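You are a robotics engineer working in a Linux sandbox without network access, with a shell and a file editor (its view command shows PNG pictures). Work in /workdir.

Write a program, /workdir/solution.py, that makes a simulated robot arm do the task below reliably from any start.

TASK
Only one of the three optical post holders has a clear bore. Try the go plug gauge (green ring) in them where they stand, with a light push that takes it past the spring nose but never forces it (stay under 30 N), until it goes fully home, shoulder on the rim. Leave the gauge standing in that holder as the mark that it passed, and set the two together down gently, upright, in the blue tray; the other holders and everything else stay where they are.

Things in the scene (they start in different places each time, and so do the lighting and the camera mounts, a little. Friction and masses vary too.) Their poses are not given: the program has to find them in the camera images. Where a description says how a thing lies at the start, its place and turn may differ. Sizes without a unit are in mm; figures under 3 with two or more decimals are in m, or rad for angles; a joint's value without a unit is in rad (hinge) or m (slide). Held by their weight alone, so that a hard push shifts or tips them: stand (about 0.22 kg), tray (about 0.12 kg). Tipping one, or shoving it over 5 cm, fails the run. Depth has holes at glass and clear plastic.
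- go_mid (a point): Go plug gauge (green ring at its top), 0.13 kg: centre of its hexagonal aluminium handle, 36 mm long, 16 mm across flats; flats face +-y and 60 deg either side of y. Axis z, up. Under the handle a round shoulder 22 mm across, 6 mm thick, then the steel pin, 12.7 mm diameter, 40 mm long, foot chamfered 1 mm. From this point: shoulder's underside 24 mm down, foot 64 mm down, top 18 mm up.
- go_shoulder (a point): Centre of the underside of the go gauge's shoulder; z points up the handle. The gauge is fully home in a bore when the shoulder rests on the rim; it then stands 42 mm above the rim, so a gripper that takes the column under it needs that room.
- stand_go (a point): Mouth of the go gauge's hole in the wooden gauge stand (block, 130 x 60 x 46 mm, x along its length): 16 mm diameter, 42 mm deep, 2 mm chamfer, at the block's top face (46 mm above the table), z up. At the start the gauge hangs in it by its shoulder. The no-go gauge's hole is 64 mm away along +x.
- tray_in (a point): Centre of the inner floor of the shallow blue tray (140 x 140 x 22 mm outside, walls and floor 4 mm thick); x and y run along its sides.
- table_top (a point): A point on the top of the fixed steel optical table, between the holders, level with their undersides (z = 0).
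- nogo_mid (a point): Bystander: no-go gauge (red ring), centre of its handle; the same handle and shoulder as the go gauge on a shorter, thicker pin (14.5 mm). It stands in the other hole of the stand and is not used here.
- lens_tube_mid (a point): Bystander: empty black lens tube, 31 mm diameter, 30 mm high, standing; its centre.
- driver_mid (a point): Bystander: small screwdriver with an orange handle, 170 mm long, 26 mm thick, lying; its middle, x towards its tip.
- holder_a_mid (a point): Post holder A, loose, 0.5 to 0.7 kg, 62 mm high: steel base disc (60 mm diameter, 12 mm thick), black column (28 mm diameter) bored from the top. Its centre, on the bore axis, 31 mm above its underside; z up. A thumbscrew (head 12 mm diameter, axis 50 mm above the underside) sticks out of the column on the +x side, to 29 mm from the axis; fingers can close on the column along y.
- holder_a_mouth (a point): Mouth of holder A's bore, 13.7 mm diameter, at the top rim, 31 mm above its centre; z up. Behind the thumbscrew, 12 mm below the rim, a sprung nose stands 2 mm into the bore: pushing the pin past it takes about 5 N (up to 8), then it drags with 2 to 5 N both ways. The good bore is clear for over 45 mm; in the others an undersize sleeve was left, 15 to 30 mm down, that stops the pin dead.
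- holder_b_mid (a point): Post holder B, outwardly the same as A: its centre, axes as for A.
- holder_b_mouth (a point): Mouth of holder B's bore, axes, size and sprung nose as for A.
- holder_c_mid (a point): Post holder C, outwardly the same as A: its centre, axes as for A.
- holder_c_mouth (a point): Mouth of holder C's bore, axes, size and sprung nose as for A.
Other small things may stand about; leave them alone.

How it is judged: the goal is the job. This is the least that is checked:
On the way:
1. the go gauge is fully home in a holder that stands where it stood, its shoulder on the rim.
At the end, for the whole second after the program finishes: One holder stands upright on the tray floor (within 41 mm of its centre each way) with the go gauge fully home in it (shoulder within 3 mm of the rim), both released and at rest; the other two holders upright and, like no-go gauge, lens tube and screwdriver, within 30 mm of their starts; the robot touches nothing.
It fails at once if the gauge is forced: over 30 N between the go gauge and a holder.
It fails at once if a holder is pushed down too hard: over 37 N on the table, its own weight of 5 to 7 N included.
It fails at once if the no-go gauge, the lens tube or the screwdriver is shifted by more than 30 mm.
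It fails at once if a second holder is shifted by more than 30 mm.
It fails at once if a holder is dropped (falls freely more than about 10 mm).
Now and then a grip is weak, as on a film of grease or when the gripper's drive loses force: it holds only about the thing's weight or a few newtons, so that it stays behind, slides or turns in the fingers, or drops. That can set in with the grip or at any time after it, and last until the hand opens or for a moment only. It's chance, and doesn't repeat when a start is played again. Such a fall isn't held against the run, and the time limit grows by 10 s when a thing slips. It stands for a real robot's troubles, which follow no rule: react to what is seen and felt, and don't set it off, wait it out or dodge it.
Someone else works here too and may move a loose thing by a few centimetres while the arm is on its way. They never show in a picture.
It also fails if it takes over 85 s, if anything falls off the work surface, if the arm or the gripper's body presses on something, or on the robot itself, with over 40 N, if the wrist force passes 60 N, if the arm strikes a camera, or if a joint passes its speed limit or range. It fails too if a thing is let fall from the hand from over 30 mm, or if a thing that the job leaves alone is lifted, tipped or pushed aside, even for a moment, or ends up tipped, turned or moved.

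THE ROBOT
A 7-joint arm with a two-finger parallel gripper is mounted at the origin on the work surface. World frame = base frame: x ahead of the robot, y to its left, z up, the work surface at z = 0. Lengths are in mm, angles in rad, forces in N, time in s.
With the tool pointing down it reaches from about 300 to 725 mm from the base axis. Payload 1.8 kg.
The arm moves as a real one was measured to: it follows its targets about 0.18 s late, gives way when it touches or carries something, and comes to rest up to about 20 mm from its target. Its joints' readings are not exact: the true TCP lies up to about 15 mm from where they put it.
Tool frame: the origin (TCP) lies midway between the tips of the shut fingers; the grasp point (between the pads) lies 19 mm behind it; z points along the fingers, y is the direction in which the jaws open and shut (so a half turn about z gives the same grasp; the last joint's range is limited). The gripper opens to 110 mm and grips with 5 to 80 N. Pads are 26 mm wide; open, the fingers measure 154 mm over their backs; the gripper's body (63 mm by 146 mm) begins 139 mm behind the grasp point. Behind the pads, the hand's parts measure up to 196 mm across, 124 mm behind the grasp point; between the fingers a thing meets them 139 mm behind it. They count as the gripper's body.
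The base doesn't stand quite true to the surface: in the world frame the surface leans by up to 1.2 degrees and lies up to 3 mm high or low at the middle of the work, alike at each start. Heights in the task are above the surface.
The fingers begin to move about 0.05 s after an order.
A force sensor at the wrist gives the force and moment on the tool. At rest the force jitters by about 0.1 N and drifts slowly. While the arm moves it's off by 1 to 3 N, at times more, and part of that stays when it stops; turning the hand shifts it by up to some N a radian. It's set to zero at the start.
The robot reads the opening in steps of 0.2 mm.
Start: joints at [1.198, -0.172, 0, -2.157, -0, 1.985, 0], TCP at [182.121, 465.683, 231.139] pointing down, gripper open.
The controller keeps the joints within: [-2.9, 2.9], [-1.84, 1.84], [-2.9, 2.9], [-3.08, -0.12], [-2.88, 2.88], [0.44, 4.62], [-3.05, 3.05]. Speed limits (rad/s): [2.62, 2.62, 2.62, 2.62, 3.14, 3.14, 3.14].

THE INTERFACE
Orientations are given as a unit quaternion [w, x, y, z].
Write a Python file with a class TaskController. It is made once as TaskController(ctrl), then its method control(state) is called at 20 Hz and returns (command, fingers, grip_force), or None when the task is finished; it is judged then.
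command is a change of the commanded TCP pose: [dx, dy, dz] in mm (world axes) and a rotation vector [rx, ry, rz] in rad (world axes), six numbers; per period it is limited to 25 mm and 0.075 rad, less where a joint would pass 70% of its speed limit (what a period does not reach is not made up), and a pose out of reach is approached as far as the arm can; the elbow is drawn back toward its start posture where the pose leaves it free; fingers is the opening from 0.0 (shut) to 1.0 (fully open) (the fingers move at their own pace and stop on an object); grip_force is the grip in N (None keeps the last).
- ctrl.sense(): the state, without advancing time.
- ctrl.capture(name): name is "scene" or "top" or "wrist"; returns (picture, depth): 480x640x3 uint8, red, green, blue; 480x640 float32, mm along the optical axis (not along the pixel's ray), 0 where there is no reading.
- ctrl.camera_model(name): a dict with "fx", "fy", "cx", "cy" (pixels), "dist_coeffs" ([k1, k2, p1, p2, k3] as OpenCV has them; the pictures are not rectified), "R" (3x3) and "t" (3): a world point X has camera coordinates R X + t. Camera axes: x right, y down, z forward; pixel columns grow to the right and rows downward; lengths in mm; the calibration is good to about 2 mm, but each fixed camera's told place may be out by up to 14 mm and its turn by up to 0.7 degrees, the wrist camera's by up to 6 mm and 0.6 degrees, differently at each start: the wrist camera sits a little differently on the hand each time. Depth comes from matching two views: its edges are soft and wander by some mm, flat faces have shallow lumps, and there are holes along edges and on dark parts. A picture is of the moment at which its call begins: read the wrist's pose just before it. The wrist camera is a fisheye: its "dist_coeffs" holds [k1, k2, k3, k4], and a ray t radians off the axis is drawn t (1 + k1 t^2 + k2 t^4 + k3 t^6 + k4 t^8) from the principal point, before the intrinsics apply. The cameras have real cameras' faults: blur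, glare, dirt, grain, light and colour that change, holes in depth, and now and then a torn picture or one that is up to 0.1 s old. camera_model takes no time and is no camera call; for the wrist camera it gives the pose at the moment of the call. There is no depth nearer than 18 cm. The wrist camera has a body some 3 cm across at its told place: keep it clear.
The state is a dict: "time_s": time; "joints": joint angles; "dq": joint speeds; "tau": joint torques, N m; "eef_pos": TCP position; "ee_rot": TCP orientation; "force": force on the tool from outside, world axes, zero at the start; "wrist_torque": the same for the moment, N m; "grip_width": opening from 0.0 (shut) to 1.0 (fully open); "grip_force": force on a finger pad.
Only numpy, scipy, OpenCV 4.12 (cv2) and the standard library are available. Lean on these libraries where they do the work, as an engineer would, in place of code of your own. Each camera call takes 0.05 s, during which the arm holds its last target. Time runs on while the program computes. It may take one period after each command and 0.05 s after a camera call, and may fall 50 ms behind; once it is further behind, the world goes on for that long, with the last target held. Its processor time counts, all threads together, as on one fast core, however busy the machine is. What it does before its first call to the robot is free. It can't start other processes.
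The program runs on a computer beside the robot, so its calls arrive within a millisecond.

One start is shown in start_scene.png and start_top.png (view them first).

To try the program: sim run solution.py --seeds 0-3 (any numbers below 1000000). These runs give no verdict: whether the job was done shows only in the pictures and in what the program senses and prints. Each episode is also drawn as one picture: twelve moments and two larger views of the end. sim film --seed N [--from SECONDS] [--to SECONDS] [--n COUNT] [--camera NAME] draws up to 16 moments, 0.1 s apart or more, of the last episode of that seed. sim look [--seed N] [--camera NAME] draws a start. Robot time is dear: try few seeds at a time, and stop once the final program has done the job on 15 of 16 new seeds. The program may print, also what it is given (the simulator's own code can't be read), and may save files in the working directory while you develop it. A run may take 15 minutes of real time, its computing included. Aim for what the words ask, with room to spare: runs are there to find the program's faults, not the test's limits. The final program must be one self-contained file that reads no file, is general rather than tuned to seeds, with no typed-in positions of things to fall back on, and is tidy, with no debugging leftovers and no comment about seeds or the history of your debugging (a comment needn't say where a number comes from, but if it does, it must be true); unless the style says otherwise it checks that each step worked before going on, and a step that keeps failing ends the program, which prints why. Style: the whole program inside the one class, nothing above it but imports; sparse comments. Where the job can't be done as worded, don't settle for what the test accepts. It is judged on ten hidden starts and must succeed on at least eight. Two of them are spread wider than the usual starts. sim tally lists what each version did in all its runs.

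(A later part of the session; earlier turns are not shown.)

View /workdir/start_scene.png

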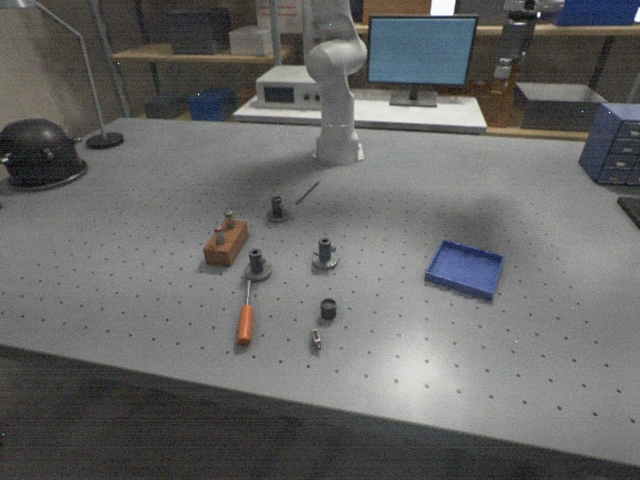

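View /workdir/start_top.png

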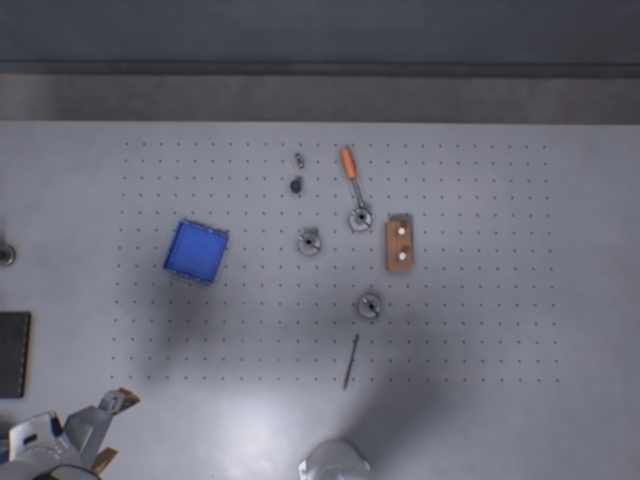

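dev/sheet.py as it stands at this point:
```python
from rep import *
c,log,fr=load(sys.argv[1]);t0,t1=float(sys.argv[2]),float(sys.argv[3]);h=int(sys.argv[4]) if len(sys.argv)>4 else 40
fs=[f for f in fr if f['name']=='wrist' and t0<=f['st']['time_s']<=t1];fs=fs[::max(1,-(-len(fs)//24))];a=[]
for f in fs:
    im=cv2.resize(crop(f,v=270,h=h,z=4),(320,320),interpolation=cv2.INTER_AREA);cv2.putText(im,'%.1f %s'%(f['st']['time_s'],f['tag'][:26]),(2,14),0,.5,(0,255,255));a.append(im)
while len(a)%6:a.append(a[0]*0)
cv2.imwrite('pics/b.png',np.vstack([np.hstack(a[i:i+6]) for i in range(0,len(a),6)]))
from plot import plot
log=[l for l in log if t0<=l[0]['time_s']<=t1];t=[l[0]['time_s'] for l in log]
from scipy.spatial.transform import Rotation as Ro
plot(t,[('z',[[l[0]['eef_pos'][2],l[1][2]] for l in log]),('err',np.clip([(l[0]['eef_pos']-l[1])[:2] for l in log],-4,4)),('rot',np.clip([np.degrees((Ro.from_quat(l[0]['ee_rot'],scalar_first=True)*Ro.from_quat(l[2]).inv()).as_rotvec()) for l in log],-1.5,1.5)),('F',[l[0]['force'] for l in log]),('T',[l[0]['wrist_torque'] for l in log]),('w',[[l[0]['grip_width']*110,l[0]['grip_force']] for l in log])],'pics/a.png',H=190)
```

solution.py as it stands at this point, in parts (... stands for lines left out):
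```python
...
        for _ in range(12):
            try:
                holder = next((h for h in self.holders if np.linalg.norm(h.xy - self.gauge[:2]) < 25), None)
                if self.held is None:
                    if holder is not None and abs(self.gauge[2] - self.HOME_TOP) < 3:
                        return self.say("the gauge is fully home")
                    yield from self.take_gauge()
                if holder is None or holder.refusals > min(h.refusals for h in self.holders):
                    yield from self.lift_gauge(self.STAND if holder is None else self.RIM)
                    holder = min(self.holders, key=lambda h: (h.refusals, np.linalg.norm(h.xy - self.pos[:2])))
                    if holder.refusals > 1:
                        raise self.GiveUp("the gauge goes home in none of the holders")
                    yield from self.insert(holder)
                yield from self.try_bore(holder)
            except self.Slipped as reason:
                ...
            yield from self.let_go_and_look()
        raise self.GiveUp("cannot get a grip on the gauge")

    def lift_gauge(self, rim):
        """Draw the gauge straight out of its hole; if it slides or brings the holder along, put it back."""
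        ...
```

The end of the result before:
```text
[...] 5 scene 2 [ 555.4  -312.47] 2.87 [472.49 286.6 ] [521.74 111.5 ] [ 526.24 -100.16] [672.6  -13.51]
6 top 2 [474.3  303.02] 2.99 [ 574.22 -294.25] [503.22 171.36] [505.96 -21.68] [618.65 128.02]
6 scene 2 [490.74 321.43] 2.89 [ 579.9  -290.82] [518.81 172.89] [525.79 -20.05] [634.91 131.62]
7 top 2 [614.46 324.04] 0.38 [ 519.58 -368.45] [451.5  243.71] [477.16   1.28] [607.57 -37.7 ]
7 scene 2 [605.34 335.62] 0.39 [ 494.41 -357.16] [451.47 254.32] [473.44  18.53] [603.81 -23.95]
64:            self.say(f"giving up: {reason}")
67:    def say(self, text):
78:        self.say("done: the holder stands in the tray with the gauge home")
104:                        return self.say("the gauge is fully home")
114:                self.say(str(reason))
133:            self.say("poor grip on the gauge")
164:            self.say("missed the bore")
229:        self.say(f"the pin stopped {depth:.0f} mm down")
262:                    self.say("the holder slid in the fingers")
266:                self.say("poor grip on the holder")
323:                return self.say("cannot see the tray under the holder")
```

```bash
cd /workdir; python3 - <<'E'
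s=open('solution.py').read()
a='''                    if holder.refusals > 1:
                        raise self.GiveUp("the gauge goes home in none of the holders")
'''
assert a in s
s=s.replace(a,'')
s=s.replace('''                if self.held is None:
                    if holder is not None and abs(self.gauge[2] - self.HOME_TOP) < 3:
                        return self.say("the gauge is fully home")
                    yield from self.take_gauge()
                if holder is None or holder.refusals > min(h.refusals for h in self.holders):
''','''                if self.held is None and holder is not None and abs(self.gauge[2] - self.HOME_TOP) < 3:
                    return self.say("the gauge is fully home")
                rounds = min(h.refusals for h in self.holders)
                if rounds > 1:
                    raise self.GiveUp("the gauge goes home in none of the holders")
                if self.held is None:
                    yield from self.take_gauge()
                if holder is None or holder.refusals > rounds:
''')
open('solution.py','w').write(s)
E
cat > dev/fault.py <<'E'

_W=TaskController
class TaskController(_W):
    # key -> (phase, nth entry, delay, opening mm)
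    F={8029:('carry',1,0.0,28.2),1714:('carry',1,2.2,27.75),5630:('carry',1,3.2,27.9),1613:('lift_gauge',2,0.0,17.0)}
    on=False;done=False;n=0;t0=None;was=False
    def control(s,st):
        import zlib
        if s.on: st=dict(st,grip_force=s.squeeze)
        r=super().control(st)
        if r is None: return r
        ph,n,dl,op=s.F[zlib.crc32(s.frames[0]['m']['t'].tobytes())%10000]
        now=ph in s.log[-1][4]
        if now and not s.was:
            s.n+=1
            if s.n==n: s.t0=st['time_s']
        s.was=now
        if s.t0 is not None and not s.done and not s.on and st['time_s']>=s.t0+dl: s.on=True;print('FAULT',st['time_s'])
        if s.on and r[1]>0: s.on=False;s.done=True
        if s.on:
            gone=op<20 and st['eef_pos'][2]>s.z0+34 if hasattr(s,'z0') else False
            if not hasattr(s,'z0'): s.z0=st['eef_pos'][2]
            return r[0],0 if gone else op/110,5
        return r
E
cat solution.py dev/wrap.py dev/fault.py > dev/flt.py; sim run dev/flt.py --seeds 5,7,8,11
```

```text
seed 5: ran (55.28 s, 0.68 s of it while the program computed)
  peaks (forces smoothed over 0.04 s; joint_speed as a share of its limit): {'wrist_N': 14.65, 'joint_speed': 0.4}
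  printed:
     15.7 s  the pin stopped 19 mm down
     24.3 s  the pin stopped 41 mm down
     26.5 s  the gauge is fully home
    FAULT 30.4917
     31.5 s  the holder slid in the fingers
     38.3 s  poor grip on the holder
     53.7 s  done: the holder stands in the tray with the gauge home
    key 8029
seed 7: ran (49.63 s, 0.42 s of it while the program computed)
  peaks (forces smoothed over 0.04 s; joint_speed as a share of its limit): {'wrist_N': 14.26, 'joint_speed': 0.44}
  printed:
     16.1 s  the pin stopped 28 mm down
    FAULT 16.05
     17.4 s  the gauge has left the fingers
     32.0 s  the pin stopped 40 mm down
     34.2 s  the gauge is fully home
     48.1 s  done: the holder stands in the tray with the gauge home
    key 1613
seed 8: ran (45.53 s, 0.73 s of it while the program computed)
  peaks (forces smoothed over 0.04 s; joint_speed as a share of its limit): {'wrist_N': 14.44, 'joint_speed': 0.44}; upsets: ['tray was moved 16 mm at 35.9 s']
  printed:
     17.0 s  the pin stopped 41 mm down
     19.2 s  the gauge is fully home
    FAULT 26.2083
     26.4 s  the holder slid in the fingers
     43.9 s  done: the holder stands in the tray with the gauge home
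    key 1714
seed 11: ran (53.95 s, 0.35 s of it while the program computed)
  peaks (forces smoothed over 0.04 s; joint_speed as a share of its limit): {'wrist_N': 14.29, 'joint_speed': 0.39}
  printed:
      6.0 s  poor grip on the gauge
     12.5 s  the gauge has left the fingers
     27.8 s  the pin stopped 41 mm down
     30.0 s  the gauge is fully home
    FAULT 37.5583
     37.7 s  the holder slid in the fingers
     52.5 s  done: the holder stands in the tray with the gauge home
    key 5630
seed 5 drawn, picture: /workdir/pics/film_41_5.png
seed 7 drawn, picture: /workdir/pics/film_41_7.png
seed 8 drawn, picture: /workdir/pics/film_41_8.png
seed 11 drawn, picture: /workdir/pics/film_41_11.png
4 run
```

View /workdir/pics/film_41_8.png

```bash
cd /workdir; sed -n 1,400p solution.py
```

```bash
cd /workdir; sed -n '401,$p' solution.py; python3 dev/sheet.py 1714 22 45
```

View /workdir/pics/a.png

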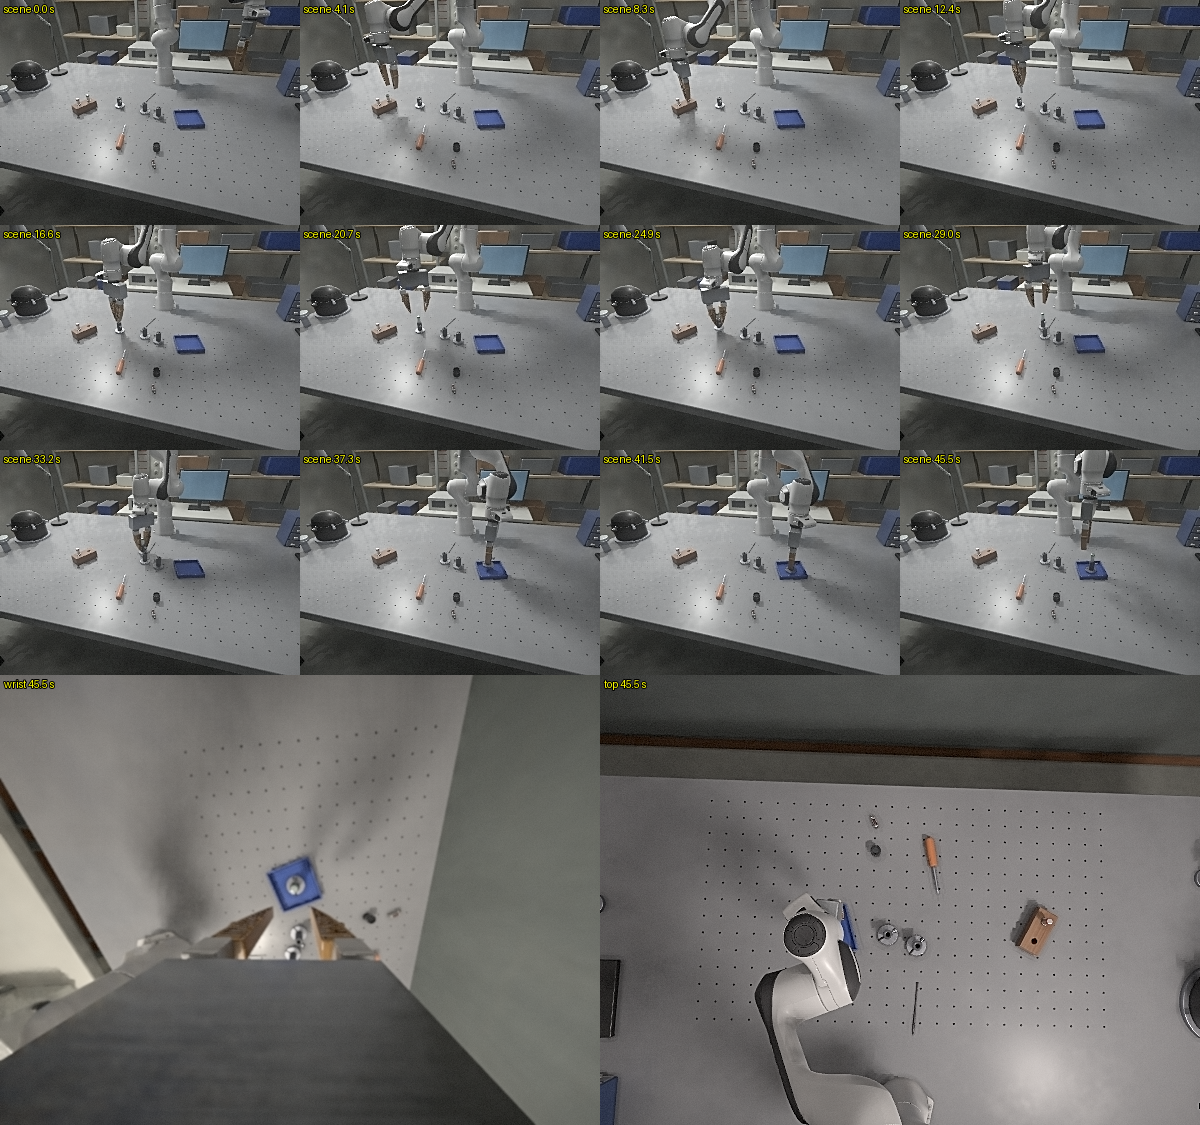

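```text
from types import SimpleNamespace

import cv2
import numpy as np
from scipy import ndimage
from scipy.spatial import cKDTree
from scipy.spatial.transform import Rotation


class TaskController:
    """Tries the go gauge in each post holder and carries the one that takes it to the tray."""

    class GiveUp(Exception):
        pass

    class Slipped(Exception):
        pass

    DT = 0.05
    UP = np.array([0.0, 0.0, 1.0])

    # Arm: modified DH rows (a, d, sin alpha); springs and friction estimated from logged motion.
    DH = ((0, 333, 0), (0, 0, -1), (0, 316, 1), (82.5, 0, 1), (-82.5, 384, -1), (0, 0, 1), (88, 0, 1))
    FLANGE = 107.0
    JOINT_SPRING = np.diag([40.0, 30, 50, 25, 35, 25, 10])
    FLANGE_SPRING = np.diag([400.0, 400, 400, 15, 15, 15])
    FRICTION = np.array([0.57, 1.03, 0.65, 1.03, 0.9, 0.6, 0.52])
    INERTIA = np.array([4.6, 4.6, 4.6, 2.3, 2.3, 2.3])  # mass over stiffness, in periods squared

    RIM, PIN, GAUGE, GAUGE_WEIGHT = 62.0, 40.0, 82.0, 1.3
    STAND, TRAY_FLOOR, HOLDER_WEIGHT = 46.0, 4.0, 7.3
    HOME_TOP = RIM + GAUGE - PIN
    GRIP_DEPTH = 32.0  # fingertips below the gauge's top
    COLUMN_GRIP = 20.0  # fingertips above the holder's underside
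    TRAVEL = 106.0  # height of the pin's foot between holders
    CARRY = 33.0  # height of the holder's underside on the way to the tray
    PUSH = 14.0  # N; 5 more on a holder's second try

    def __init__(self, ctrl):
        self.ctrl = ctrl
        self.state = ctrl.sense()
        self.rays = {name: self.pixel_rays(name) for name in ("top", "scene", "wrist")}
        self.goal, self.goal_rot = self.pos, self.rot
        self.sent, self.sent_rot = self.pos, self.rot
        self.lag, self.last_step = np.zeros(6), np.zeros(6)
        self.bias, self.stiction = np.zeros(7), np.zeros(7)
        self.servo_time = self.state["time_s"]
        self.opening, self.squeeze, self.load = 110.0, 40.0, 0.0
        self.camera_shift = np.zeros(3)
        self.stand, self.stand_yaw, self.holders, self.tray, self.clutter = None, 0.0, [], None, None
        self.gauge, self.gauge_yaw = None, 0.0  # the top of the gauge where it last stood
        self.held = None  # how the gauge sits in the fingers
        self.view = None  # the latest wrist view taken at rest
        self.free_force = np.zeros(3)  # the force reading with nothing held or touched
        self.job = self.run()

    def control(self, state):
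        self.state = state
        try:
            return next(self.job)
        except StopIteration:
            return None
        except self.GiveUp as reason:
            self.say(f"giving up: {reason}")
            return None

    def say(self, text):
        print(f"{self.state['time_s']:5.1f} s  {text}")

    # ---- the job

    def run(self):
        self.survey()
        self.calibrate_wrist()
        yield from self.visit_stand()
        yield from self.find_clear_holder()
        yield from self.deliver()
        self.say("done: the holder stands in the tray with the gauge home")

    def visit_stand(self):
        """Find the go gauge, and correct the overhead survey by its error at the stand."""
        yaw = self.nearest(self.stand_yaw, self.azimuth(self.stand))
        rot = self.pointing_down(yaw)
        self.opening = 80.0
        yield from self.move(np.r_[self.stand, 135] - rot.apply([65.0, 0, 0]), rot)
        view, top = yield from self.watch(lambda v: self.find_gauge(v, self.stand, 125))
        if top is None:
            raise self.GiveUp("cannot see the go gauge in the stand")
        points = view.points[self.around(view, top, 110)]
        block = max(self.clusters(points[abs(points[:, 2] - self.STAND) < 3], 4.0), key=len)
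        offset = np.array(cv2.minAreaRect(block[:, :2].copy())[0]) - self.stand
        for holder in self.holders:
            holder.xy += offset
        self.tray += offset
        self.clutter[:, :2] += offset
        self.view, self.gauge, self.gauge_yaw = view, top, yaw

    def find_clear_holder(self):
        for _ in range(12):
            try:
                holder = next((h for h in self.holders if np.linalg.norm(h.xy - self.gauge[:2]) < 25), None)
                if self.held is None and holder is not None and abs(self.gauge[2] - self.HOME_TOP) < 3:
                    return self.say("the gauge is fully home")
                rounds = min(h.refusals for h in self.holders)
                if rounds > 1:
                    raise self.GiveUp("the gauge goes home in none of the holders")
                if self.held is None:
                    yield from self.take_gauge()
                if holder is None or holder.refusals > rounds:
                    yield from self.lift_gauge(self.STAND if holder is None else self.RIM)
                    holder = min(self.holders, key=lambda h: (h.refusals, np.linalg.norm(h.xy - self.pos[:2])))
                    yield from self.insert(holder)
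                yield from self.try_bore(holder)
            except self.Slipped as reason:
                self.say(str(reason))
                yield from self.let_go_and_look()
        raise self.GiveUp("the gauge keeps slipping")

    def take_gauge(self):
        """Grip the standing gauge by two flats of its handle."""
        for _ in range(4):
            yaw = self.nearest(self.hexagon_yaw(self.view, self.gauge), self.gauge_yaw, np.pi / 3)
            if (yield from self.reach_down(yaw, 40.0, self.GRIP_DEPTH)) and (yield from self.close(16.0, 40.0)):
                view = self.look()
                top = (self.gauge - view.tcp) @ view.tool
                ring = self.find_ring(view, top[2])
                x = top[0] - 1.5  # depth smears the top towards the camera
                ring = ring if ring is not None and abs(ring - x) < 4 else None
                axis = -view.tool[2] * [1, 0, 1]
                foot = np.array([x if ring is None else ring, 0, top[2]]) + self.GAUGE * axis
                self.held = SimpleNamespace(top=top[2], ring=ring, axis=axis, foot=foot, first_foot=foot.copy(),
                                            slip=0.0, evidence=0.0)
                return
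            self.say("poor grip on the gauge")
            yield from self.let_go_and_look()
        raise self.GiveUp("cannot get a grip on the gauge")

    def lift_gauge(self, rim):
        """Draw the gauge straight out of its hole; if it slides or brings the holder along, put it back."""
        up, seat = self.view.up, self.pos
        zero = self.free_force - self.GAUGE_WEIGHT * self.UP
        self.load = self.GAUGE_WEIGHT
        for _ in range(100):
            if self.to_level(self.view, self.foot)[2] > rim - 2:
                break
            force = self.state["force"] - zero
            rise = np.clip(0.6 * (10 + force @ up), -1.0, 1.8)
            yield self.servo(self.goal + rise * up + self.sidestep(force, up), soft=up)
        else:
            raise self.GiveUp("the gauge is stuck in its hole")
        slip = self.gauge_slip() - self.held.slip
        if slip > 6 or (self.state["force"] - zero) @ up < -4.5:
            yield from self.lower_hand(seat + max(slip, 0) * up, up)
            raise self.Slipped("the gauge did not come out cleanly")
        height = self.to_level(self.view, self.foot + self.goal - self.pos)[2]
        yield from self.move(self.goal + (self.TRAVEL - height) * up)

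    def insert(self, holder):
        yaw = self.yaw + self.azimuth(holder.xy) - self.azimuth(self.goal)
        for _ in range(4):
            mouth = yield from self.aim(holder, yaw)
            self.gauge, self.gauge_yaw = np.r_[holder.xy, self.RIM + self.GAUGE - 8], yaw
            if (yield from self.enter(mouth)):
                return
            self.say("missed the bore")
            yield from self.move(self.pos + 30 * self.view.up)
        raise self.GiveUp("cannot get the pin into a holder")

    def aim(self, holder, yaw):
        """Hover just behind a holder and measure both its mouth and the pin's foot."""
        def sight(view):
            self.track_foot(view)
            return self.find_mouth(view, holder.xy)

        back, height, near = 36.0, self.TRAVEL, False
        for _ in range(6):
            rot = self.pointing_down(yaw, self.view.up) * Rotation.align_vectors([self.UP], [self.held.axis])[0]
            yield from self.move(self.to_world(self.view, holder.xy, height) - rot.apply(self.held.foot + [back, 0, 0]), rot)
            self.view, found = yield from self.watch(sight, exact=near)
            if found is None:
                back, height, near = back + 20, self.TRAVEL, False
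                continue
            moved, holder.xy = np.linalg.norm(found[:2] - holder.xy), found[:2]
            if near and moved < 5:
                return self.to_world(self.view, found, self.RIM)
            back, height, near = 25.0, self.RIM + 21, True
        raise self.GiveUp("cannot make out the holder's mouth")

    def enter(self, mouth):
        """Bring the pin into the mouth; if it lands on the rim, feel for the bore along a spiral."""
        up = self.view.up
        seated = mouth - self.goal_rot.apply(self.held.foot)
        yield from self.move(seated + 14 * up)
        zero = yield from self.tare()
        self.free_force = zero + self.GAUGE_WEIGHT * self.UP
        view = self.look()
        found = self.find_holder(view, self.to_level(view, mouth), 40)
        if found is None or np.linalg.norm(self.to_world(view, found, self.RIM) - mouth) > 5:
            return False
        height, waited, touch = 14.0, 0.0, None
        for _ in range(200):
            off = self.foot - mouth
            above, force = off @ up, (self.state["force"] - zero) @ up
            if above < -5:
                return True
            if touch is None and force > 2.5:
                touch = self.state["time_s"]
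            if touch is None:
                unsteady = 1 < above < 6 and np.linalg.norm(off - above * up) > 0.6 and waited < 1.5
                waited += self.DT * unsteady
                height -= 0.1 if unsteady else 0.8
                yield self.servo(seated + height * up, soft=up if above < 2 else None)
                continue
            spent = self.state["time_s"] - touch
            if spent > 4.5 or above > 5:
                break
            height -= np.clip(0.4 * (3.5 - force), -0.8, 0.6)
            swing = np.clip(1.0 * (spent - 0.2), 0, 3.5) * np.array([np.cos(5 * spent), np.sin(5 * spent), 0])
            yield self.servo(seated + height * up + swing, soft=up)
        yield from self.relax(up)
        return False

    def try_bore(self, holder):
        """Push lightly; if the gauge seems home, let go of it to see."""
        yield from self.push(self.PUSH + 5 * holder.refusals)
        yield from self.relax(self.view.up)
        slip = self.gauge_slip()
        depth = self.RIM - self.to_level(self.view, self.foot)[2] + slip - self.held.slip
        self.gauge = np.r_[holder.xy, self.RIM + self.GAUGE - depth]
        self.say(f"the pin stopped {depth:.0f} mm down")
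        if slip and depth > 6:
            raise self.Slipped("the gauge has slid in the fingers")
        holder.refusals += 1
        if depth > self.PIN - 7:
            yield from self.let_go_and_look()

    def push(self, limit):
        """Advance the pin, yielding sideways, until the force reaches the limit and the pin stands."""
        up, zero = self.view.up, self.free_force - self.GAUGE_WEIGHT * self.UP
        standing = 0
        for _ in range(120):
            force, before = self.state["force"] - zero, self.pos
            advance = np.clip(0.5 * (limit + 1.5 - force @ up), -1.5, 1.6)
            yield self.servo(self.goal - advance * up + self.sidestep(force, up), soft=up)
            standing = standing + 1 if force @ up > limit - 1 and (before - self.pos) @ up < 0.1 else 0
            if standing >= 3 or self.to_level(self.view, self.foot)[2] < self.RIM - self.PIN - 8:
                return

    @staticmethod
    def sidestep(force, up):
        side = force - (force @ up) * up
        size = np.linalg.norm(side)
        return side / (size + 1e-9) * np.clip(0.12 * (size - 0.6), 0, 0.4)

    def deliver(self):
        for _ in range(5):
            yaw = self.nearest((yield from self.find_screw()), self.azimuth(self.gauge))
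            reached = yield from self.reach_down(yaw, 50.0, self.HOME_TOP - self.COLUMN_GRIP)
            if reached and (yield from self.close(28.0, 60.0)):
                if (yield from self.carry()):
                    yield from self.centre_over_tray()
                else:
                    self.say("the holder slid in the fingers")
                yield from self.set_down()
                self.gauge = np.r_[self.to_level(self.view, self.pos)[:2], self.HOME_TOP + self.TRAY_FLOOR]
            else:
                self.say("poor grip on the holder")
            yield from self.let_go_and_look()
            tray = self.find_tray(self.view, self.tray)
            self.tray = self.tray if tray is None else tray
            if np.linalg.norm(self.tray - self.gauge[:2]) < 30:
                if abs(self.gauge[2] - self.HOME_TOP - self.TRAY_FLOOR) > 3:
                    raise self.GiveUp("the holder is in the tray, but the gauge's top is not at its proper height")
                return
        raise self.GiveUp("cannot carry the holder to the tray")

    def find_screw(self):
        """Direction of the thumbscrew of the holder under the gauge."""
        for _ in range(3):
            points = self.view.points[self.around(self.view, self.gauge, 32)] - self.gauge
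            head = points[(np.hypot(points[:, 0], points[:, 1]) > 19) & (abs(points[:, 2] + 51) < 6)]
            if len(head) >= 15:
                return self.azimuth(np.median(head, axis=0))
            side = np.sign(np.sin(self.azimuth(self.gauge) - self.yaw)) or 1
            rot = self.pointing_down(self.yaw + side, self.view.up)
            yield from self.move(self.to_world(self.view, self.gauge, self.gauge[2] + 30) - rot.apply([55.0, 0, 0]), rot)
            yield from self.settle(10.0)
            self.view = self.look()
        raise self.GiveUp("cannot see the thumbscrew")

    def carry(self):
        """Lift the holder and take it over the tray; False if it slides and has to be set down."""
        via, height = self.plan_route()
        up = self.view.up
        for self.load in np.linspace(0, self.HOLDER_WEIGHT, 7)[1:]:
            yield self.servo(self.goal, soft=up)
        yield from self.move(self.goal + height * up, speed=80)
        yield from self.hold(0.1)
        if self.holder_sag(self.look()) > 7:
            return False
        rot = self.pointing_down(self.yaw + self.azimuth(self.tray) - self.azimuth(self.goal), up)
        target = self.to_world(self.view, self.tray, height + self.COLUMN_GRIP)
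        for count, command in enumerate(self.move(target, rot, speed=230, via=via)):
            yield command
            unloaded = (self.state["force"] - self.free_force) @ up > -3
            over_tray = np.linalg.norm(self.goal[:2] - self.tray) < 135
            weak = self.state["grip_force"] < 0.3 * self.squeeze and not over_tray
            if unloaded or weak or count % 8 == 7:
                view = self.look()
                sag = self.holder_sag(view)
                if sag > 7 and over_tray and not unloaded:
                    yield from self.move(self.goal + sag * up)
                    yield from self.move(target + sag * up, rot, speed=230)
                    return True
                if sag > 7 or weak:
                    self.view = view
                    return False
        return True

    def centre_over_tray(self):
        for _ in range(3):
            self.view, tray = yield from self.watch(lambda v: self.find_tray(v, self.tray))
            if tray is None:
                return self.say("cannot see the tray under the holder")
            self.tray, inside = tray, np.linalg.norm(tray - self.pos[:2]) < 22
            height = self.COLUMN_GRIP + max(self.holder_sag(self.view), 0) + (18 if inside else self.CARRY)
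            yield from self.move(self.to_world(self.view, tray, height), self.pointing_down(self.yaw, self.view.up), speed=150)
            if inside:
                return

    def set_down(self):
        up = self.view.up
        yield from self.hold(0.15)
        for _ in range(140):
            if (self.state["force"] - self.free_force) @ up > -3:
                break
            clear = self.to_level(self.view, self.goal)[2] - self.COLUMN_GRIP
            yield self.servo(self.goal - np.clip(0.05 * clear, 0.9, 2.5) * up, soft=up)
        else:
            raise self.GiveUp("cannot feel the holder touch down")
        for self.load in np.linspace(self.load, 0, 7)[1:]:
            yield self.servo(self.goal + 0.3 * ((self.pos - self.goal) @ up) * up, soft=up)

    # ---- the hand

    def reach_down(self, yaw, opening, depth):
        """Look again from close by, then lower the fingertips around the gauge to `depth` below its top."""
        self.opening = 80.0
        for _ in range(3):
            rot, before = self.pointing_down(yaw, self.view.up), self.gauge
            yield from self.move(self.to_world(self.view, before, before[2] + 16) - rot.apply([14.0, 0, 0]), rot)
            self.view, self.gauge = yield from self.watch(lambda v: self.find_gauge(v, before, 55))
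            if self.gauge is None:
                self.gauge = before
            elif np.linalg.norm(self.gauge - before) < 8:
                self.opening = opening
                above = self.to_world(self.view, self.gauge, self.gauge[2] + 4)
                yield from self.move(above, self.pointing_down(yaw, self.view.up))
                return (yield from self.lower_hand(above - (depth + 4) * self.view.up, self.view.up))
        return False

    def lower_hand(self, goal, up):
        """Go down to a grip; False if the fingers meet something."""
        zero = np.array(self.state["force"])
        for command in self.move(goal, speed=90):
            yield command
            if (self.state["force"] - zero) @ up > 7:
                yield from self.relax(up)
                return False
        for _ in range(20):
            yield self.servo(goal)
            if np.linalg.norm(self.pos - goal) < 1.3:
                break
        self.free_force = yield from self.tare()
        return True

    def close(self, size, squeeze):
        """Close gently on a thing `size` wide; True if it is there and firmly held."""
        self.squeeze = squeeze
        for self.opening in np.r_[size + 9, np.arange(size + 6, size - 5, -1.5), 0]:
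            yield self.servo(self.goal)
        yield from self.hold(0.2)
        return size - 6 < self.width < size + 1 and self.state["grip_force"] > 0.5 * squeeze

    def relax(self, up):
        yield from self.move(self.goal + ((self.pos - self.goal) @ up) * up, soft=up)
        yield from self.hold(0.1, soft=up)

    def let_go_and_look(self):
        """Open, rise clear and find the gauge where it now stands."""
        self.held, self.load = None, 0.0
        for self.opening in np.r_[self.width + np.arange(1.5, 8, 1.5), max(self.width + 24, 42)]:
            yield self.servo(self.goal, soft=self.UP)
        yield from self.hold(0.1, soft=self.UP)
        rise = max(self.gauge[2] + 24 - self.to_level(self.view, self.goal)[2], 0)
        yield from self.move(self.goal + rise * self.view.up, speed=170)
        self.opening = 80.0
        for back in (45.0, 25.0):
            yield from self.move(self.goal - self.goal_rot.apply([back, 0, 10]))
            self.view, top = yield from self.watch(lambda v: self.find_gauge(v, self.gauge, 70))
```

```text
            if top is not None:
                self.gauge = top
                return
        raise self.GiveUp("the gauge is not standing where it was left; it has probably fallen over")

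    @property
    def foot(self):
        return self.pos + self.rot.apply(self.held.foot)

    # ---- motion

    @property
    def pos(self):
        return np.array(self.state["eef_pos"], float)

    @property
    def rot(self):
        return Rotation.from_quat(self.state["ee_rot"], scalar_first=True)

    @property
    def width(self):
        return 110.0 * self.state["grip_width"]

    @property
    def yaw(self):
        x = self.goal_rot.apply([1.0, 0, 0])
        return np.arctan2(x[1], x[0])

    @staticmethod
    def azimuth(point):
        return np.arctan2(point[1], point[0])

    @staticmethod
    def nearest(angle, wanted, period=np.pi):
        return angle + period * round((wanted - angle) / period)

    @staticmethod
    def pointing_down(yaw, up=UP):
        x = np.array([np.cos(yaw), np.sin(yaw), 0.0])
        x -= (x @ up) * up
        x /= np.linalg.norm(x)
        return Rotation.from_matrix(np.column_stack([x, np.cross(x, up), -up]))

    @staticmethod
    def twist(pos, rot, pos0, rot0):
        return np.r_[(pos - pos0) / 1000, (rot * rot0.inv()).as_rotvec()]

    def arm_model(self):
        """The Jacobian at the TCP and the joint-space stiffness, in SI units."""
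        frame, axes, origins = np.eye(4), [], []
        for (a, d, sa), q in zip(self.DH, self.state["joints"]):
            ca, c, s = 1 - abs(sa), np.cos(q), np.sin(q)
            frame = frame @ [[c, -s, 0, a], [s * ca, c * ca, -sa, -d * sa], [s * sa, c * sa, ca, d * ca], [0, 0, 0, 1]]
            axes.append(frame[:3, 2])
            origins.append(frame[:3, 3])
        tcp, flange = (np.vstack([np.cross(axes, point - np.array(origins)).T / 1000, np.transpose(axes)])
                       for point in (self.pos, origins[-1] + self.FLANGE * axes[-1]))
        return tcp, self.JOINT_SPRING + flange.T @ self.FLANGE_SPRING @ flange

    def servo(self, goal, rot=None, soft=None, smooth=False):
        """One command that holds the arm to a pose against friction and load; a plain spring along `soft`."""
        if self.held is not None and self.width < 8:
            raise self.Slipped("the gauge has left the fingers")
        rot = self.goal_rot if rot is None else rot
        jac, spring = self.arm_model()
        inverse = np.linalg.pinv(jac)
        give = jac @ np.linalg.inv(spring)
        periods = max(1, round((self.state["time_s"] - self.servo_time) / self.DT))
        self.servo_time = self.state["time_s"]
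        step = self.twist(goal, rot, self.goal, self.goal_rot)
        offset = (step - self.last_step) * self.INERTIA * smooth
        self.lag = (self.lag - 0.3 * (self.lag - self.last_step)) * 0.7 ** (periods - 1)
        error = self.twist(self.goal, self.goal_rot, self.pos, self.rot) - self.lag
        self.lag, self.last_step = self.lag + step, step
        self.goal, self.goal_rot = np.array(goal, float), rot

        if soft is not None:
            axis = np.r_[soft, 0, 0, 0]
            behind = error @ axis
            error -= behind * axis
            pure = give @ jac.T @ axis
            offset += behind * (pure / (pure @ axis) - axis)
        joint_error = inverse @ error
        learning = 0.8 * self.DT / (1 + 45 * np.linalg.norm(self.lag[:3]))
        self.bias += learning * np.clip(spring @ joint_error, -self.FRICTION, self.FRICTION)
        self.stiction = np.clip(self.stiction + inverse @ step / 0.0022 + joint_error / 0.014, -1, 1)
        offset += 0.4 * error + give @ (self.bias + 0.78 * self.FRICTION * self.stiction + self.load * jac[2])

        change = self.twist(self.goal + 1000 * offset[:3], Rotation.from_rotvec(offset[3:]) * rot,
                            self.sent, self.sent_rot) * [1000, 1000, 1000, 1, 1, 1]
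        change /= max(1, np.linalg.norm(change[:3]) / 24, np.linalg.norm(change[3:]) / 0.07)
        self.sent = self.sent + change[:3]
        self.sent_rot = Rotation.from_rotvec(change[3:]) * self.sent_rot
        return change, self.opening / 110, self.squeeze

    def hold(self, seconds, soft=None):
        for _ in range(round(seconds / self.DT)):
            yield self.servo(self.goal, soft=soft)

    def move(self, goal, rot=None, speed=420.0, soft=None, via=None):
        start, start_rot = self.goal, self.goal_rot
        turn = self.twist(goal, start_rot if rot is None else rot, start, start_rot)[3:]
        middle = (start + goal) / 2
        if via is not None:
            middle[:2] = via
        length = 2 * max(np.linalg.norm(middle - start), np.linalg.norm(goal - middle))
        angle = np.linalg.norm(turn)
        cruise = max(length / speed, angle / 1.2)
        ramp = max(np.sqrt(min(length, 0.6 * speed) / 700), 0.6 * np.sqrt(min(angle, 1)), 0.2)
        pace = np.convolve(np.ones(int(np.ceil(max(cruise, ramp) / self.DT))), np.hanning(round(ramp / self.DT) + 2)[1:-1])
        for u in np.r_[np.cumsum(pace) / pace.sum(), 1]:
            yield self.servo(self.curve(start, middle, goal, u), Rotation.from_rotvec(u * turn) * start_rot, soft, smooth=True)

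    @staticmethod
    def curve(start, middle, end, u):
        return (1 - u) ** 2 * start + 2 * u * (1 - u) * middle + u ** 2 * end

    def settle(self, speed):
        yield from self.hold(0.15)
        quiet = 0
        for _ in range(30):
            before = self.pos
            yield self.servo(self.goal)
            quiet = quiet + 1 if np.linalg.norm(self.pos - before) < speed * self.DT else 0
            if quiet == 2:
                return

    def tare(self):
        samples = []
        for _ in range(4):
            yield self.servo(self.goal)
            samples.append(self.state["force"])
        return np.mean(samples, axis=0)

    def plan_route(self):
        """A low curve to the tray around the other things, or else a straight one above them."""
        view, start = self.view, self.gauge[:2]
        raised = (view.points[:, 2] > 7) & (view.points[:, 2] < 98) & self.around(view, (start + self.tray) / 2, 450)
        seen = view.points[raised][~self.is_blue(view.colours[raised] / view.white)][::2]
        seen = seen[cKDTree(seen).query(seen, k=[6])[0][:, 0] < 7]
        things = np.vstack([self.clutter[::4], seen])
        things = things[(np.linalg.norm(things[:, :2] - start, axis=1) > 55) & (np.linalg.norm(things[:, :2] - self.tray, axis=1) > 70)]
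        middle = (start + self.tray) / 2
        vias = middle + np.mgrid[-300:301:40, -300:301:40].reshape(2, -1).T
        paths = self.curve(start, vias[:, None], self.tray, np.linspace(0, 1, 30)[1:, None])
        room, low_room = (cKDTree(points[:, :2]).query(paths, distance_upper_bound=80)[0].min(axis=1).clip(max=most)
                          for points, most in ((things[things[:, 2] > 25], 75), (things, 50)))
        reach = np.linalg.norm(paths, axis=2)
        ends = np.linalg.norm([start, self.tray], axis=1)
        room[(reach.min(axis=1) < min(350, *ends - 2)) | (reach.max(axis=1) > max(690, *ends + 2))] = 0
        best = np.argmax(room + 0.3 * low_room - 0.03 * np.linalg.norm(vias - middle, axis=1))
        return (vias[best], self.CARRY) if room[best] > 48 else (middle, 105.0)

    # ---- vision; "level" coordinates are world x and y with z measured from the table seen in that view

    @staticmethod
    def intrinsics(model):
        return np.array([[model["fx"], 0, model["cx"]], [0, model["fy"], model["cy"]], [0, 0, 1]])

    def pixel_rays(self, name):
        model = self.ctrl.camera_model(name)
        pixels = np.dstack(np.meshgrid(np.arange(640.0), np.arange(480.0))).reshape(-1, 1, 2)
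        undistort = cv2.fisheye.undistortPoints if name == "wrist" else cv2.undistortPoints
        xy = undistort(pixels, self.intrinsics(model), np.asarray(model["dist_coeffs"], float))
        return np.dstack([xy.reshape(480, 640, 2), np.ones((480, 640))]).astype(np.float32)

    def look(self, name="wrist"):
        for _ in range(5):
            self.state = self.ctrl.sense()
            model = self.ctrl.camera_model(name)
            rgb, depth = self.ctrl.capture(name)
            if np.count_nonzero(depth) > 40000:
                break
        else:
            raise self.GiveUp(f"the {name} camera gives no depth")
        view = SimpleNamespace(image=rgb.astype(np.float32), model=model, pos=self.pos, rot=self.rot)
        turn = np.asarray(model["R"]).T
        eye = -turn @ model["t"]
        if name == "wrist":
            eye = eye + view.rot.apply(self.camera_shift)
        valid = depth > 0
        local = self.rays[name][valid] * depth[valid][:, None]

        sparse = local[::11] @ turn.T + eye
        centre, radius = (view.pos[:2], 260) if name == "wrist" else ((520.0, 0.0), 330)
        sparse = sparse[(np.hypot(*(sparse[:, :2] - centre).T) < radius) & (abs(sparse[:, 2]) < 45)]
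        design = np.c_[sparse[:, :2] - centre, np.ones(len(sparse))]
        plane = np.array([0, 0, np.median(sparse[:, 2])])
        for band in (12, 6, 4, 2.5) if name == "wrist" else (15, 10, 6):
            near = abs(design @ plane - sparse[:, 2]) < band
            plane = np.linalg.lstsq(design[near], sparse[near, 2], rcond=None)[0]

        view.up = np.r_[-plane[:2], 1] / np.linalg.norm(np.r_[plane[:2], 1])
        view.tilt = Rotation.from_rotvec(np.cross(self.UP, view.up)).as_matrix()
        view.origin = np.r_[centre, plane[2]] - view.tilt @ np.r_[centre, 0]
        view.turn, view.eye = view.tilt.T @ turn, view.tilt.T @ (eye - view.origin)
        view.tcp, view.tool = self.to_level(view, view.pos), view.tilt.T @ view.rot.as_matrix()
        view.points = local @ view.turn.T.astype(np.float32) + view.eye.astype(np.float32)
        view.colours = rgb[valid]
        view.white = np.median(view.colours[::23][abs(view.points[::23, 2]) < 4], axis=0) + 1
        return view

    def watch(self, finder, exact=False):
        """Come to rest and look until two pictures agree; returns the last view and the mean finding."""
        yield from self.settle(3.0 if exact else 10.0)
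        findings = []
        for _ in range(5):
            view = self.look()
            found = finder(view)
            if found is not None:
                for earlier in findings:
                    if np.linalg.norm(found - earlier) < (0.6 if exact else 4.0):
                        return view, (found + earlier) / 2 if exact else found
                findings.append(found)
            yield self.servo(self.goal)
        return view, np.median(findings, axis=0) if len(findings) > 2 else None

    @staticmethod
    def to_world(view, xy, height):
        return view.tilt @ np.r_[xy[:2], height] + view.origin

    @staticmethod
    def to_level(view, point):
        return (point - view.origin) @ view.tilt

    @staticmethod
    def around(view, xy, radius):
        offset = view.points[:, :2] - np.float32(xy[:2])
        return offset[:, 0] ** 2 + offset[:, 1] ** 2 < radius ** 2

    @staticmethod
    def clusters(points, cell):
        if not len(points):
            return []
        cells = ((points[:, :2] - points[:, :2].min(axis=0)) / cell).astype(int)
        grid = np.zeros(cells.max(axis=0) + 1, bool)
        grid[tuple(cells.T)] = True
        labels, count = ndimage.label(grid, np.ones((3, 3)))
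        return [points[labels[tuple(cells.T)] == n + 1] for n in range(count)]

    @staticmethod
    def rings(centre, radii, count=72):
        angles = np.arange(count) * 2 * np.pi / count
        return centre + np.multiply.outer(radii, np.c_[np.cos(angles), np.sin(angles), np.zeros(count)])

    @staticmethod
    def is_blue(colours):
        return (colours[:, 2] > 1.35 * colours[:, 0]) & (colours[:, 2] > 1.2 * colours[:, 1])

    def sample(self, view, points):
        """White-balanced colours of the wrist picture at points in level coordinates."""
        local = (points.reshape(1, -1, 3) - view.eye) @ view.turn
        uv = cv2.fisheye.distortPoints(local[..., :2] / local[..., 2:], self.intrinsics(view.model),
                                       np.asarray(view.model["dist_coeffs"], float))
        uv = uv.reshape(-1, points.shape[-2], 2).astype(np.float32)
        return cv2.remap(view.image, uv, None, cv2.INTER_CUBIC).reshape(points.shape) / view.white

    def fit_circle(self, view, centre, axes, span, radii, degrees, merit):
        """Slide arcs over a plane; returns the centre whose colours have the best merit, and that merit."""
        angles = np.radians(degrees)
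        spokes = np.multiply.outer(radii, np.c_[np.cos(angles), np.sin(angles)] @ axes)
        for reach, step in ((span, 0.6), (np.minimum(span, 0.6), 0.15)):
            shifts = np.dstack(np.meshgrid(*(np.arange(-r, r + 0.01, step) for r in reach))).reshape(-1, 2) @ axes
            merits = merit(self.sample(view, centre + shifts[:, None, None] + spokes))
            centre = centre + shifts[np.argmax(merits)]
        return centre, merits.max()

    @staticmethod
    def vote(layers, xy, radius, cell):
        """Correlate point sets with kernels; returns the best centre within `radius` of xy, and its score."""
        size = int(radius / cell) + len(layers[0][1]) // 2
        score = 0
        for points, kernel in layers:
            grid = np.histogram2d(*((points[:, :2] - xy[:2]) / cell).T, bins=2 * size + 1, range=[[-size - 0.5, size + 0.5]] * 2)[0]
            score = score + cv2.filter2D(grid.astype(np.float32), -1, kernel, borderType=cv2.BORDER_CONSTANT)
        score[cell * np.hypot(*np.mgrid[-size:size + 1, -size:size + 1]) > radius] = -np.inf
        return xy[:2] + cell * (np.array(np.unravel_index(np.argmax(score), score.shape)) - size), score.max()

    def calibrate_wrist(self):
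        """Find how the wrist camera really sits from where it sees one finger's pad, side and tip."""
        shifts = []
        for _ in range(4):
            view = self.look()
            points = (view.points[view.points[:, 2] > 150] - view.tcp) @ view.tool
            x, y, z = points[(abs(points - [0, -62, -12]) < [30, 22, 24]).all(axis=1)].T
            if len(x) < 150:
                continue
            side = np.percentile(x, 85)
            pad = np.median(y[(x < side - 4) & (z < -12)])
            tip = np.percentile(z[(abs(y - pad) < 0.8) & (x < side - 4)], 97)
            shifts.append([13 - side, -self.width / 2 - pad, -6.5 - tip])  # depth ends short of the tip
        if not shifts:
            raise self.GiveUp("the wrist camera cannot see the fingers")
        self.camera_shift = np.median(shifts, axis=0)

    def survey(self):
        """Rough places of the stand, the holders and the tray from a fixed camera."""
        for name in ("top", "top", "scene", "scene"):
            views = [self.look(name) for _ in range(2)]
            points = np.vstack([view.points for view in views])
            colours = np.vstack([view.colours / view.white for view in views])
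            reach = np.hypot(points[:, 0], points[:, 1])
            keep = (points[:, 0] > 200) & (reach > 250) & (reach < 830) & (points[:, 2] < 110)
            points, colours = points[keep], colours[keep]
            tall, blue, wood = points[:, 2] > 36, self.is_blue(colours), colours[:, 0] > 1.35 * colours[:, 2]
            block, tray = (max(self.clusters(points[chosen], 5.0), key=len, default=[])
                           for chosen in (tall & wood, blue & (points[:, 2] < 30)))
            if len(block) < 300 or len(tray) < 800:
                continue
            centre, size, angle = cv2.minAreaRect(block[:, :2].copy())
            self.stand, self.stand_yaw = np.array(centre), np.radians(angle + (90 if size[0] < size[1] else 0))
            self.tray = np.array(cv2.minAreaRect(tray[:, :2].copy())[0])
            self.clutter = points[(points[:, 2] > 20) & ~blue]
            local = Rotation.from_euler("z", -self.stand_yaw).apply(points[tall] - np.r_[self.stand, 0])
            blobs = self.clusters(points[tall][(abs(local[:, :2]) > [78, 43]).any(axis=1)], 5.0)
            blobs = [blob for blob in blobs if len(blob) > 50 and np.ptp(blob[:, :2], axis=0).max() < 75
                     and 44 < np.percentile(blob[:, 2], 90) < 70]
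            if len(blobs) >= 3:
                self.holders = [SimpleNamespace(xy=np.median(blob[:, :2], axis=0).astype(float), refusals=0)
                                for blob in sorted(blobs, key=len)[-3:]]
                return
        raise self.GiveUp("cannot make out the stand, three holders and the tray")

    def find_gauge(self, view, xy, radius):
        """Centre of the top of the standing gauge with the green ring."""
        points = view.points[self.around(view, xy, radius)]
        points = points[(points[:, 2] > 80) & (points[:, 2] < view.tcp[2] - 6)]
        best, best_green = None, -0.035
        for blob in self.clusters(points, 3.0):
            face = blob[abs(blob[:, 2] - np.percentile(blob[:, 2], 70)) < 2.5]
            if len(face) < 70 or np.ptp(face[:, :2], axis=0).max() > 32:
                continue
            centre = face.mean(axis=0).astype(float)
            ring = self.sample(view, self.rings(centre, np.arange(8.0, 10.1, 0.5))).reshape(-1, 3)
            green = np.percentile((ring[:, 1] - ring[:, 0]) / (ring.sum(axis=1) + 0.2), 75)
            if green > best_green:
                best, best_green = centre, green
        return best

    def hexagon_yaw(self, view, top):
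        """Direction of one of the handle's corners, which break the green ring six times."""
        red = self.sample(view, self.rings(top, np.array([8.0, 8.5, 9.0])))[..., 0].mean(axis=0)
        return -np.angle(np.fft.fft(red)[6]) / 6

    def find_holder(self, view, xy, radius):
        points = view.points[self.around(view, xy, radius + 40)]
        height = points[:, 2]
        r = np.hypot(*np.mgrid[-38:39, -38:39])
        table, base, rim = (points[abs(height - level) < 4] for level in (0, 12, self.RIM))
        centre, score = self.vote([(table, -1.0 * (r < 30)),
                                   (base, 2.0 * ((r > 13) & (r < 30.5)) - (r < 38)),
                                   (rim, 4.0 * (r < 14.5) - 2.0 * (r < 38))], xy, radius, 1.0)
        return centre if score > 350 else None

    def find_mouth(self, view, xy):
        def darker_inside(colours):
            grey = np.log(np.maximum(colours.mean(axis=-1), 0) + 0.1)
            return np.tanh(grey[:, 1] - grey[:, 0]).mean(axis=-1)

        rough = self.find_holder(view, xy, 62)
        if rough is None:
            return None
        centre, contrast = self.fit_circle(view, np.r_[rough, self.RIM], np.eye(3)[:2], (2.4, 2.4), [6.0, 7.7],
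                                           np.arange(0, 360, 10), darker_inside)
        return centre if contrast > 0.06 else np.r_[rough, self.RIM]

    def find_tray(self, view, xy):
        near = self.around(view, xy, 180) & (view.points[:, 2] < 26)
        points, blue = view.points[near], self.is_blue(view.colours[near] / view.white)
        if blue.sum() < 500:
            return None
        grid = np.mgrid[-99:100:3, -99:100:3]
        fits = []
        for angle in np.radians(np.arange(0, 90, 7.5)):
            c, s = np.cos(angle), np.sin(angle)
            inside = 1.0 * (np.maximum(abs(c * grid[0] + s * grid[1]), abs(c * grid[1] - s * grid[0])) < 70)
            fits.append(self.vote([(points[blue], inside), (points[~blue & (abs(points[:, 2]) < 2.5)], -inside)], xy, 80, 3.0))
        return max(fits, key=lambda fit: fit[1])[0]

    def find_ring(self, view, top):
        """Apparent place of the held gauge's green ring along the tool's x axis, if it shows."""
        def greenness(colours):
            green = colours[..., 1] - (colours[..., 0] + colours[..., 2]) / 2
            return (green / (colours.sum(axis=-1) + 0.2)).mean(axis=(1, 2))

        centre, green = self.fit_circle(view, view.tcp + view.tool @ [3, 0, top + 4], view.tool.T[:2],
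                                        (13.2, 0), [8.8, 9.5, 10.2], np.arange(-35, 36, 10), greenness)
        return (centre - view.tcp) @ view.tool[:, 0] if green > 0.03 else None

    def gauge_slip(self, view=None):
        """How far the gauge has slid towards the fingertips; a change has to show in three pictures."""
        held, slips = self.held, []
        while len(slips) < 3:
            ring = self.find_ring(view if view and not slips else self.look(), held.top)
            if ring is None or held.ring is None:
                return held.slip
            slips.append((ring - held.ring) / 0.38)  # the camera sees the ring at a slant
            if abs(slips[-1] - held.slip) < 3.5:
                return held.slip
        return np.median(slips)

    def track_foot(self, view):
        """Update the foot's place in the hand from the pin's outline, pooled over recent pictures."""
        held = self.held
        slip = self.gauge_slip(view)
        if slip != held.slip:
            held.slip, held.evidence = slip, 0.0
        expected = held.first_foot + [0, 0, slip]
        shifts = np.mgrid[-4:4.01:0.2, -1.2:1.21:0.3, -1:0].reshape(3, -1).T
        angles = np.radians(np.linspace(-95, 75, 20))
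        spokes = np.multiply.outer([5.55, 7.15], np.c_[np.cos(angles), np.sin(angles), 0 * angles])
        colours = self.sample(view, view.tcp + (expected + shifts[:, None, None] + spokes) @ view.tool.T)
        jump = (colours[:, 1] - colours[:, 0]) / (colours.sum(axis=1) + 0.2)
        edge = np.sqrt(np.linalg.norm(jump.reshape(len(jump), 5, -1, 3).mean(axis=2), axis=-1)).mean(axis=-1) ** 2
        held.evidence = 0.85 * held.evidence + edge
        held.foot = expected + shifts[np.argmax(held.evidence - shifts ** 2 @ [0.025, 0.04, 0])] * [1, 1, 0]

    def holder_sag(self, view):
        """How far the holder has slid down in the fingers, from the depth of its base."""
        points = (view.points[self.around(view, view.tcp, 40)] - view.tcp) @ view.tool
        r = np.hypot(points[:, 0], points[:, 1])
        base = points[(r > 19) & (r < 28) & (points[:, 0] > 15) & (points[:, 2] > 0), 2]
        return np.percentile(base, 30) - (self.COLUMN_GRIP - 12) if len(base) > 30 else 0.0
Traceback (most recent call last):
  File "/workdir/dev/sheet.py", line 2, in <module>
    c,log,fr=load(sys.argv[1]);t0,t1=float(sys.argv[2]),float(sys.argv[3]);h=int(sys.argv[4]) if len(sys.argv)>4 else 40
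             ~~~~^^^^^^^^^^^^^
  File "/workdir/dev/rep.py", line 18, in load
    c=T(Fake(fr));return c,log,fr
  File "/workdir/solution.py", line 42, in __init__
    self.rays = {name: self.pixel_rays(name) for name in ("top", "scene", "wrist")}
                       ~~~~~~~~~~~~~~~^^^^^^
  File "/workdir/solution.py", line 561, in pixel_rays
    model = self.ctrl.camera_model(name)
  File "/workdir/dev/rep.py", line 9, in camera_model
    def camera_model(s,n): return s.f['m'] if s.f['name']==n else next(f['m'] for f in s.fr if f['name']==n)
                                                                  ~~~~^^^^^^^^^^^^^^^^^^^^^^^^^^^^^^^^^^^^^^
StopIteration
```

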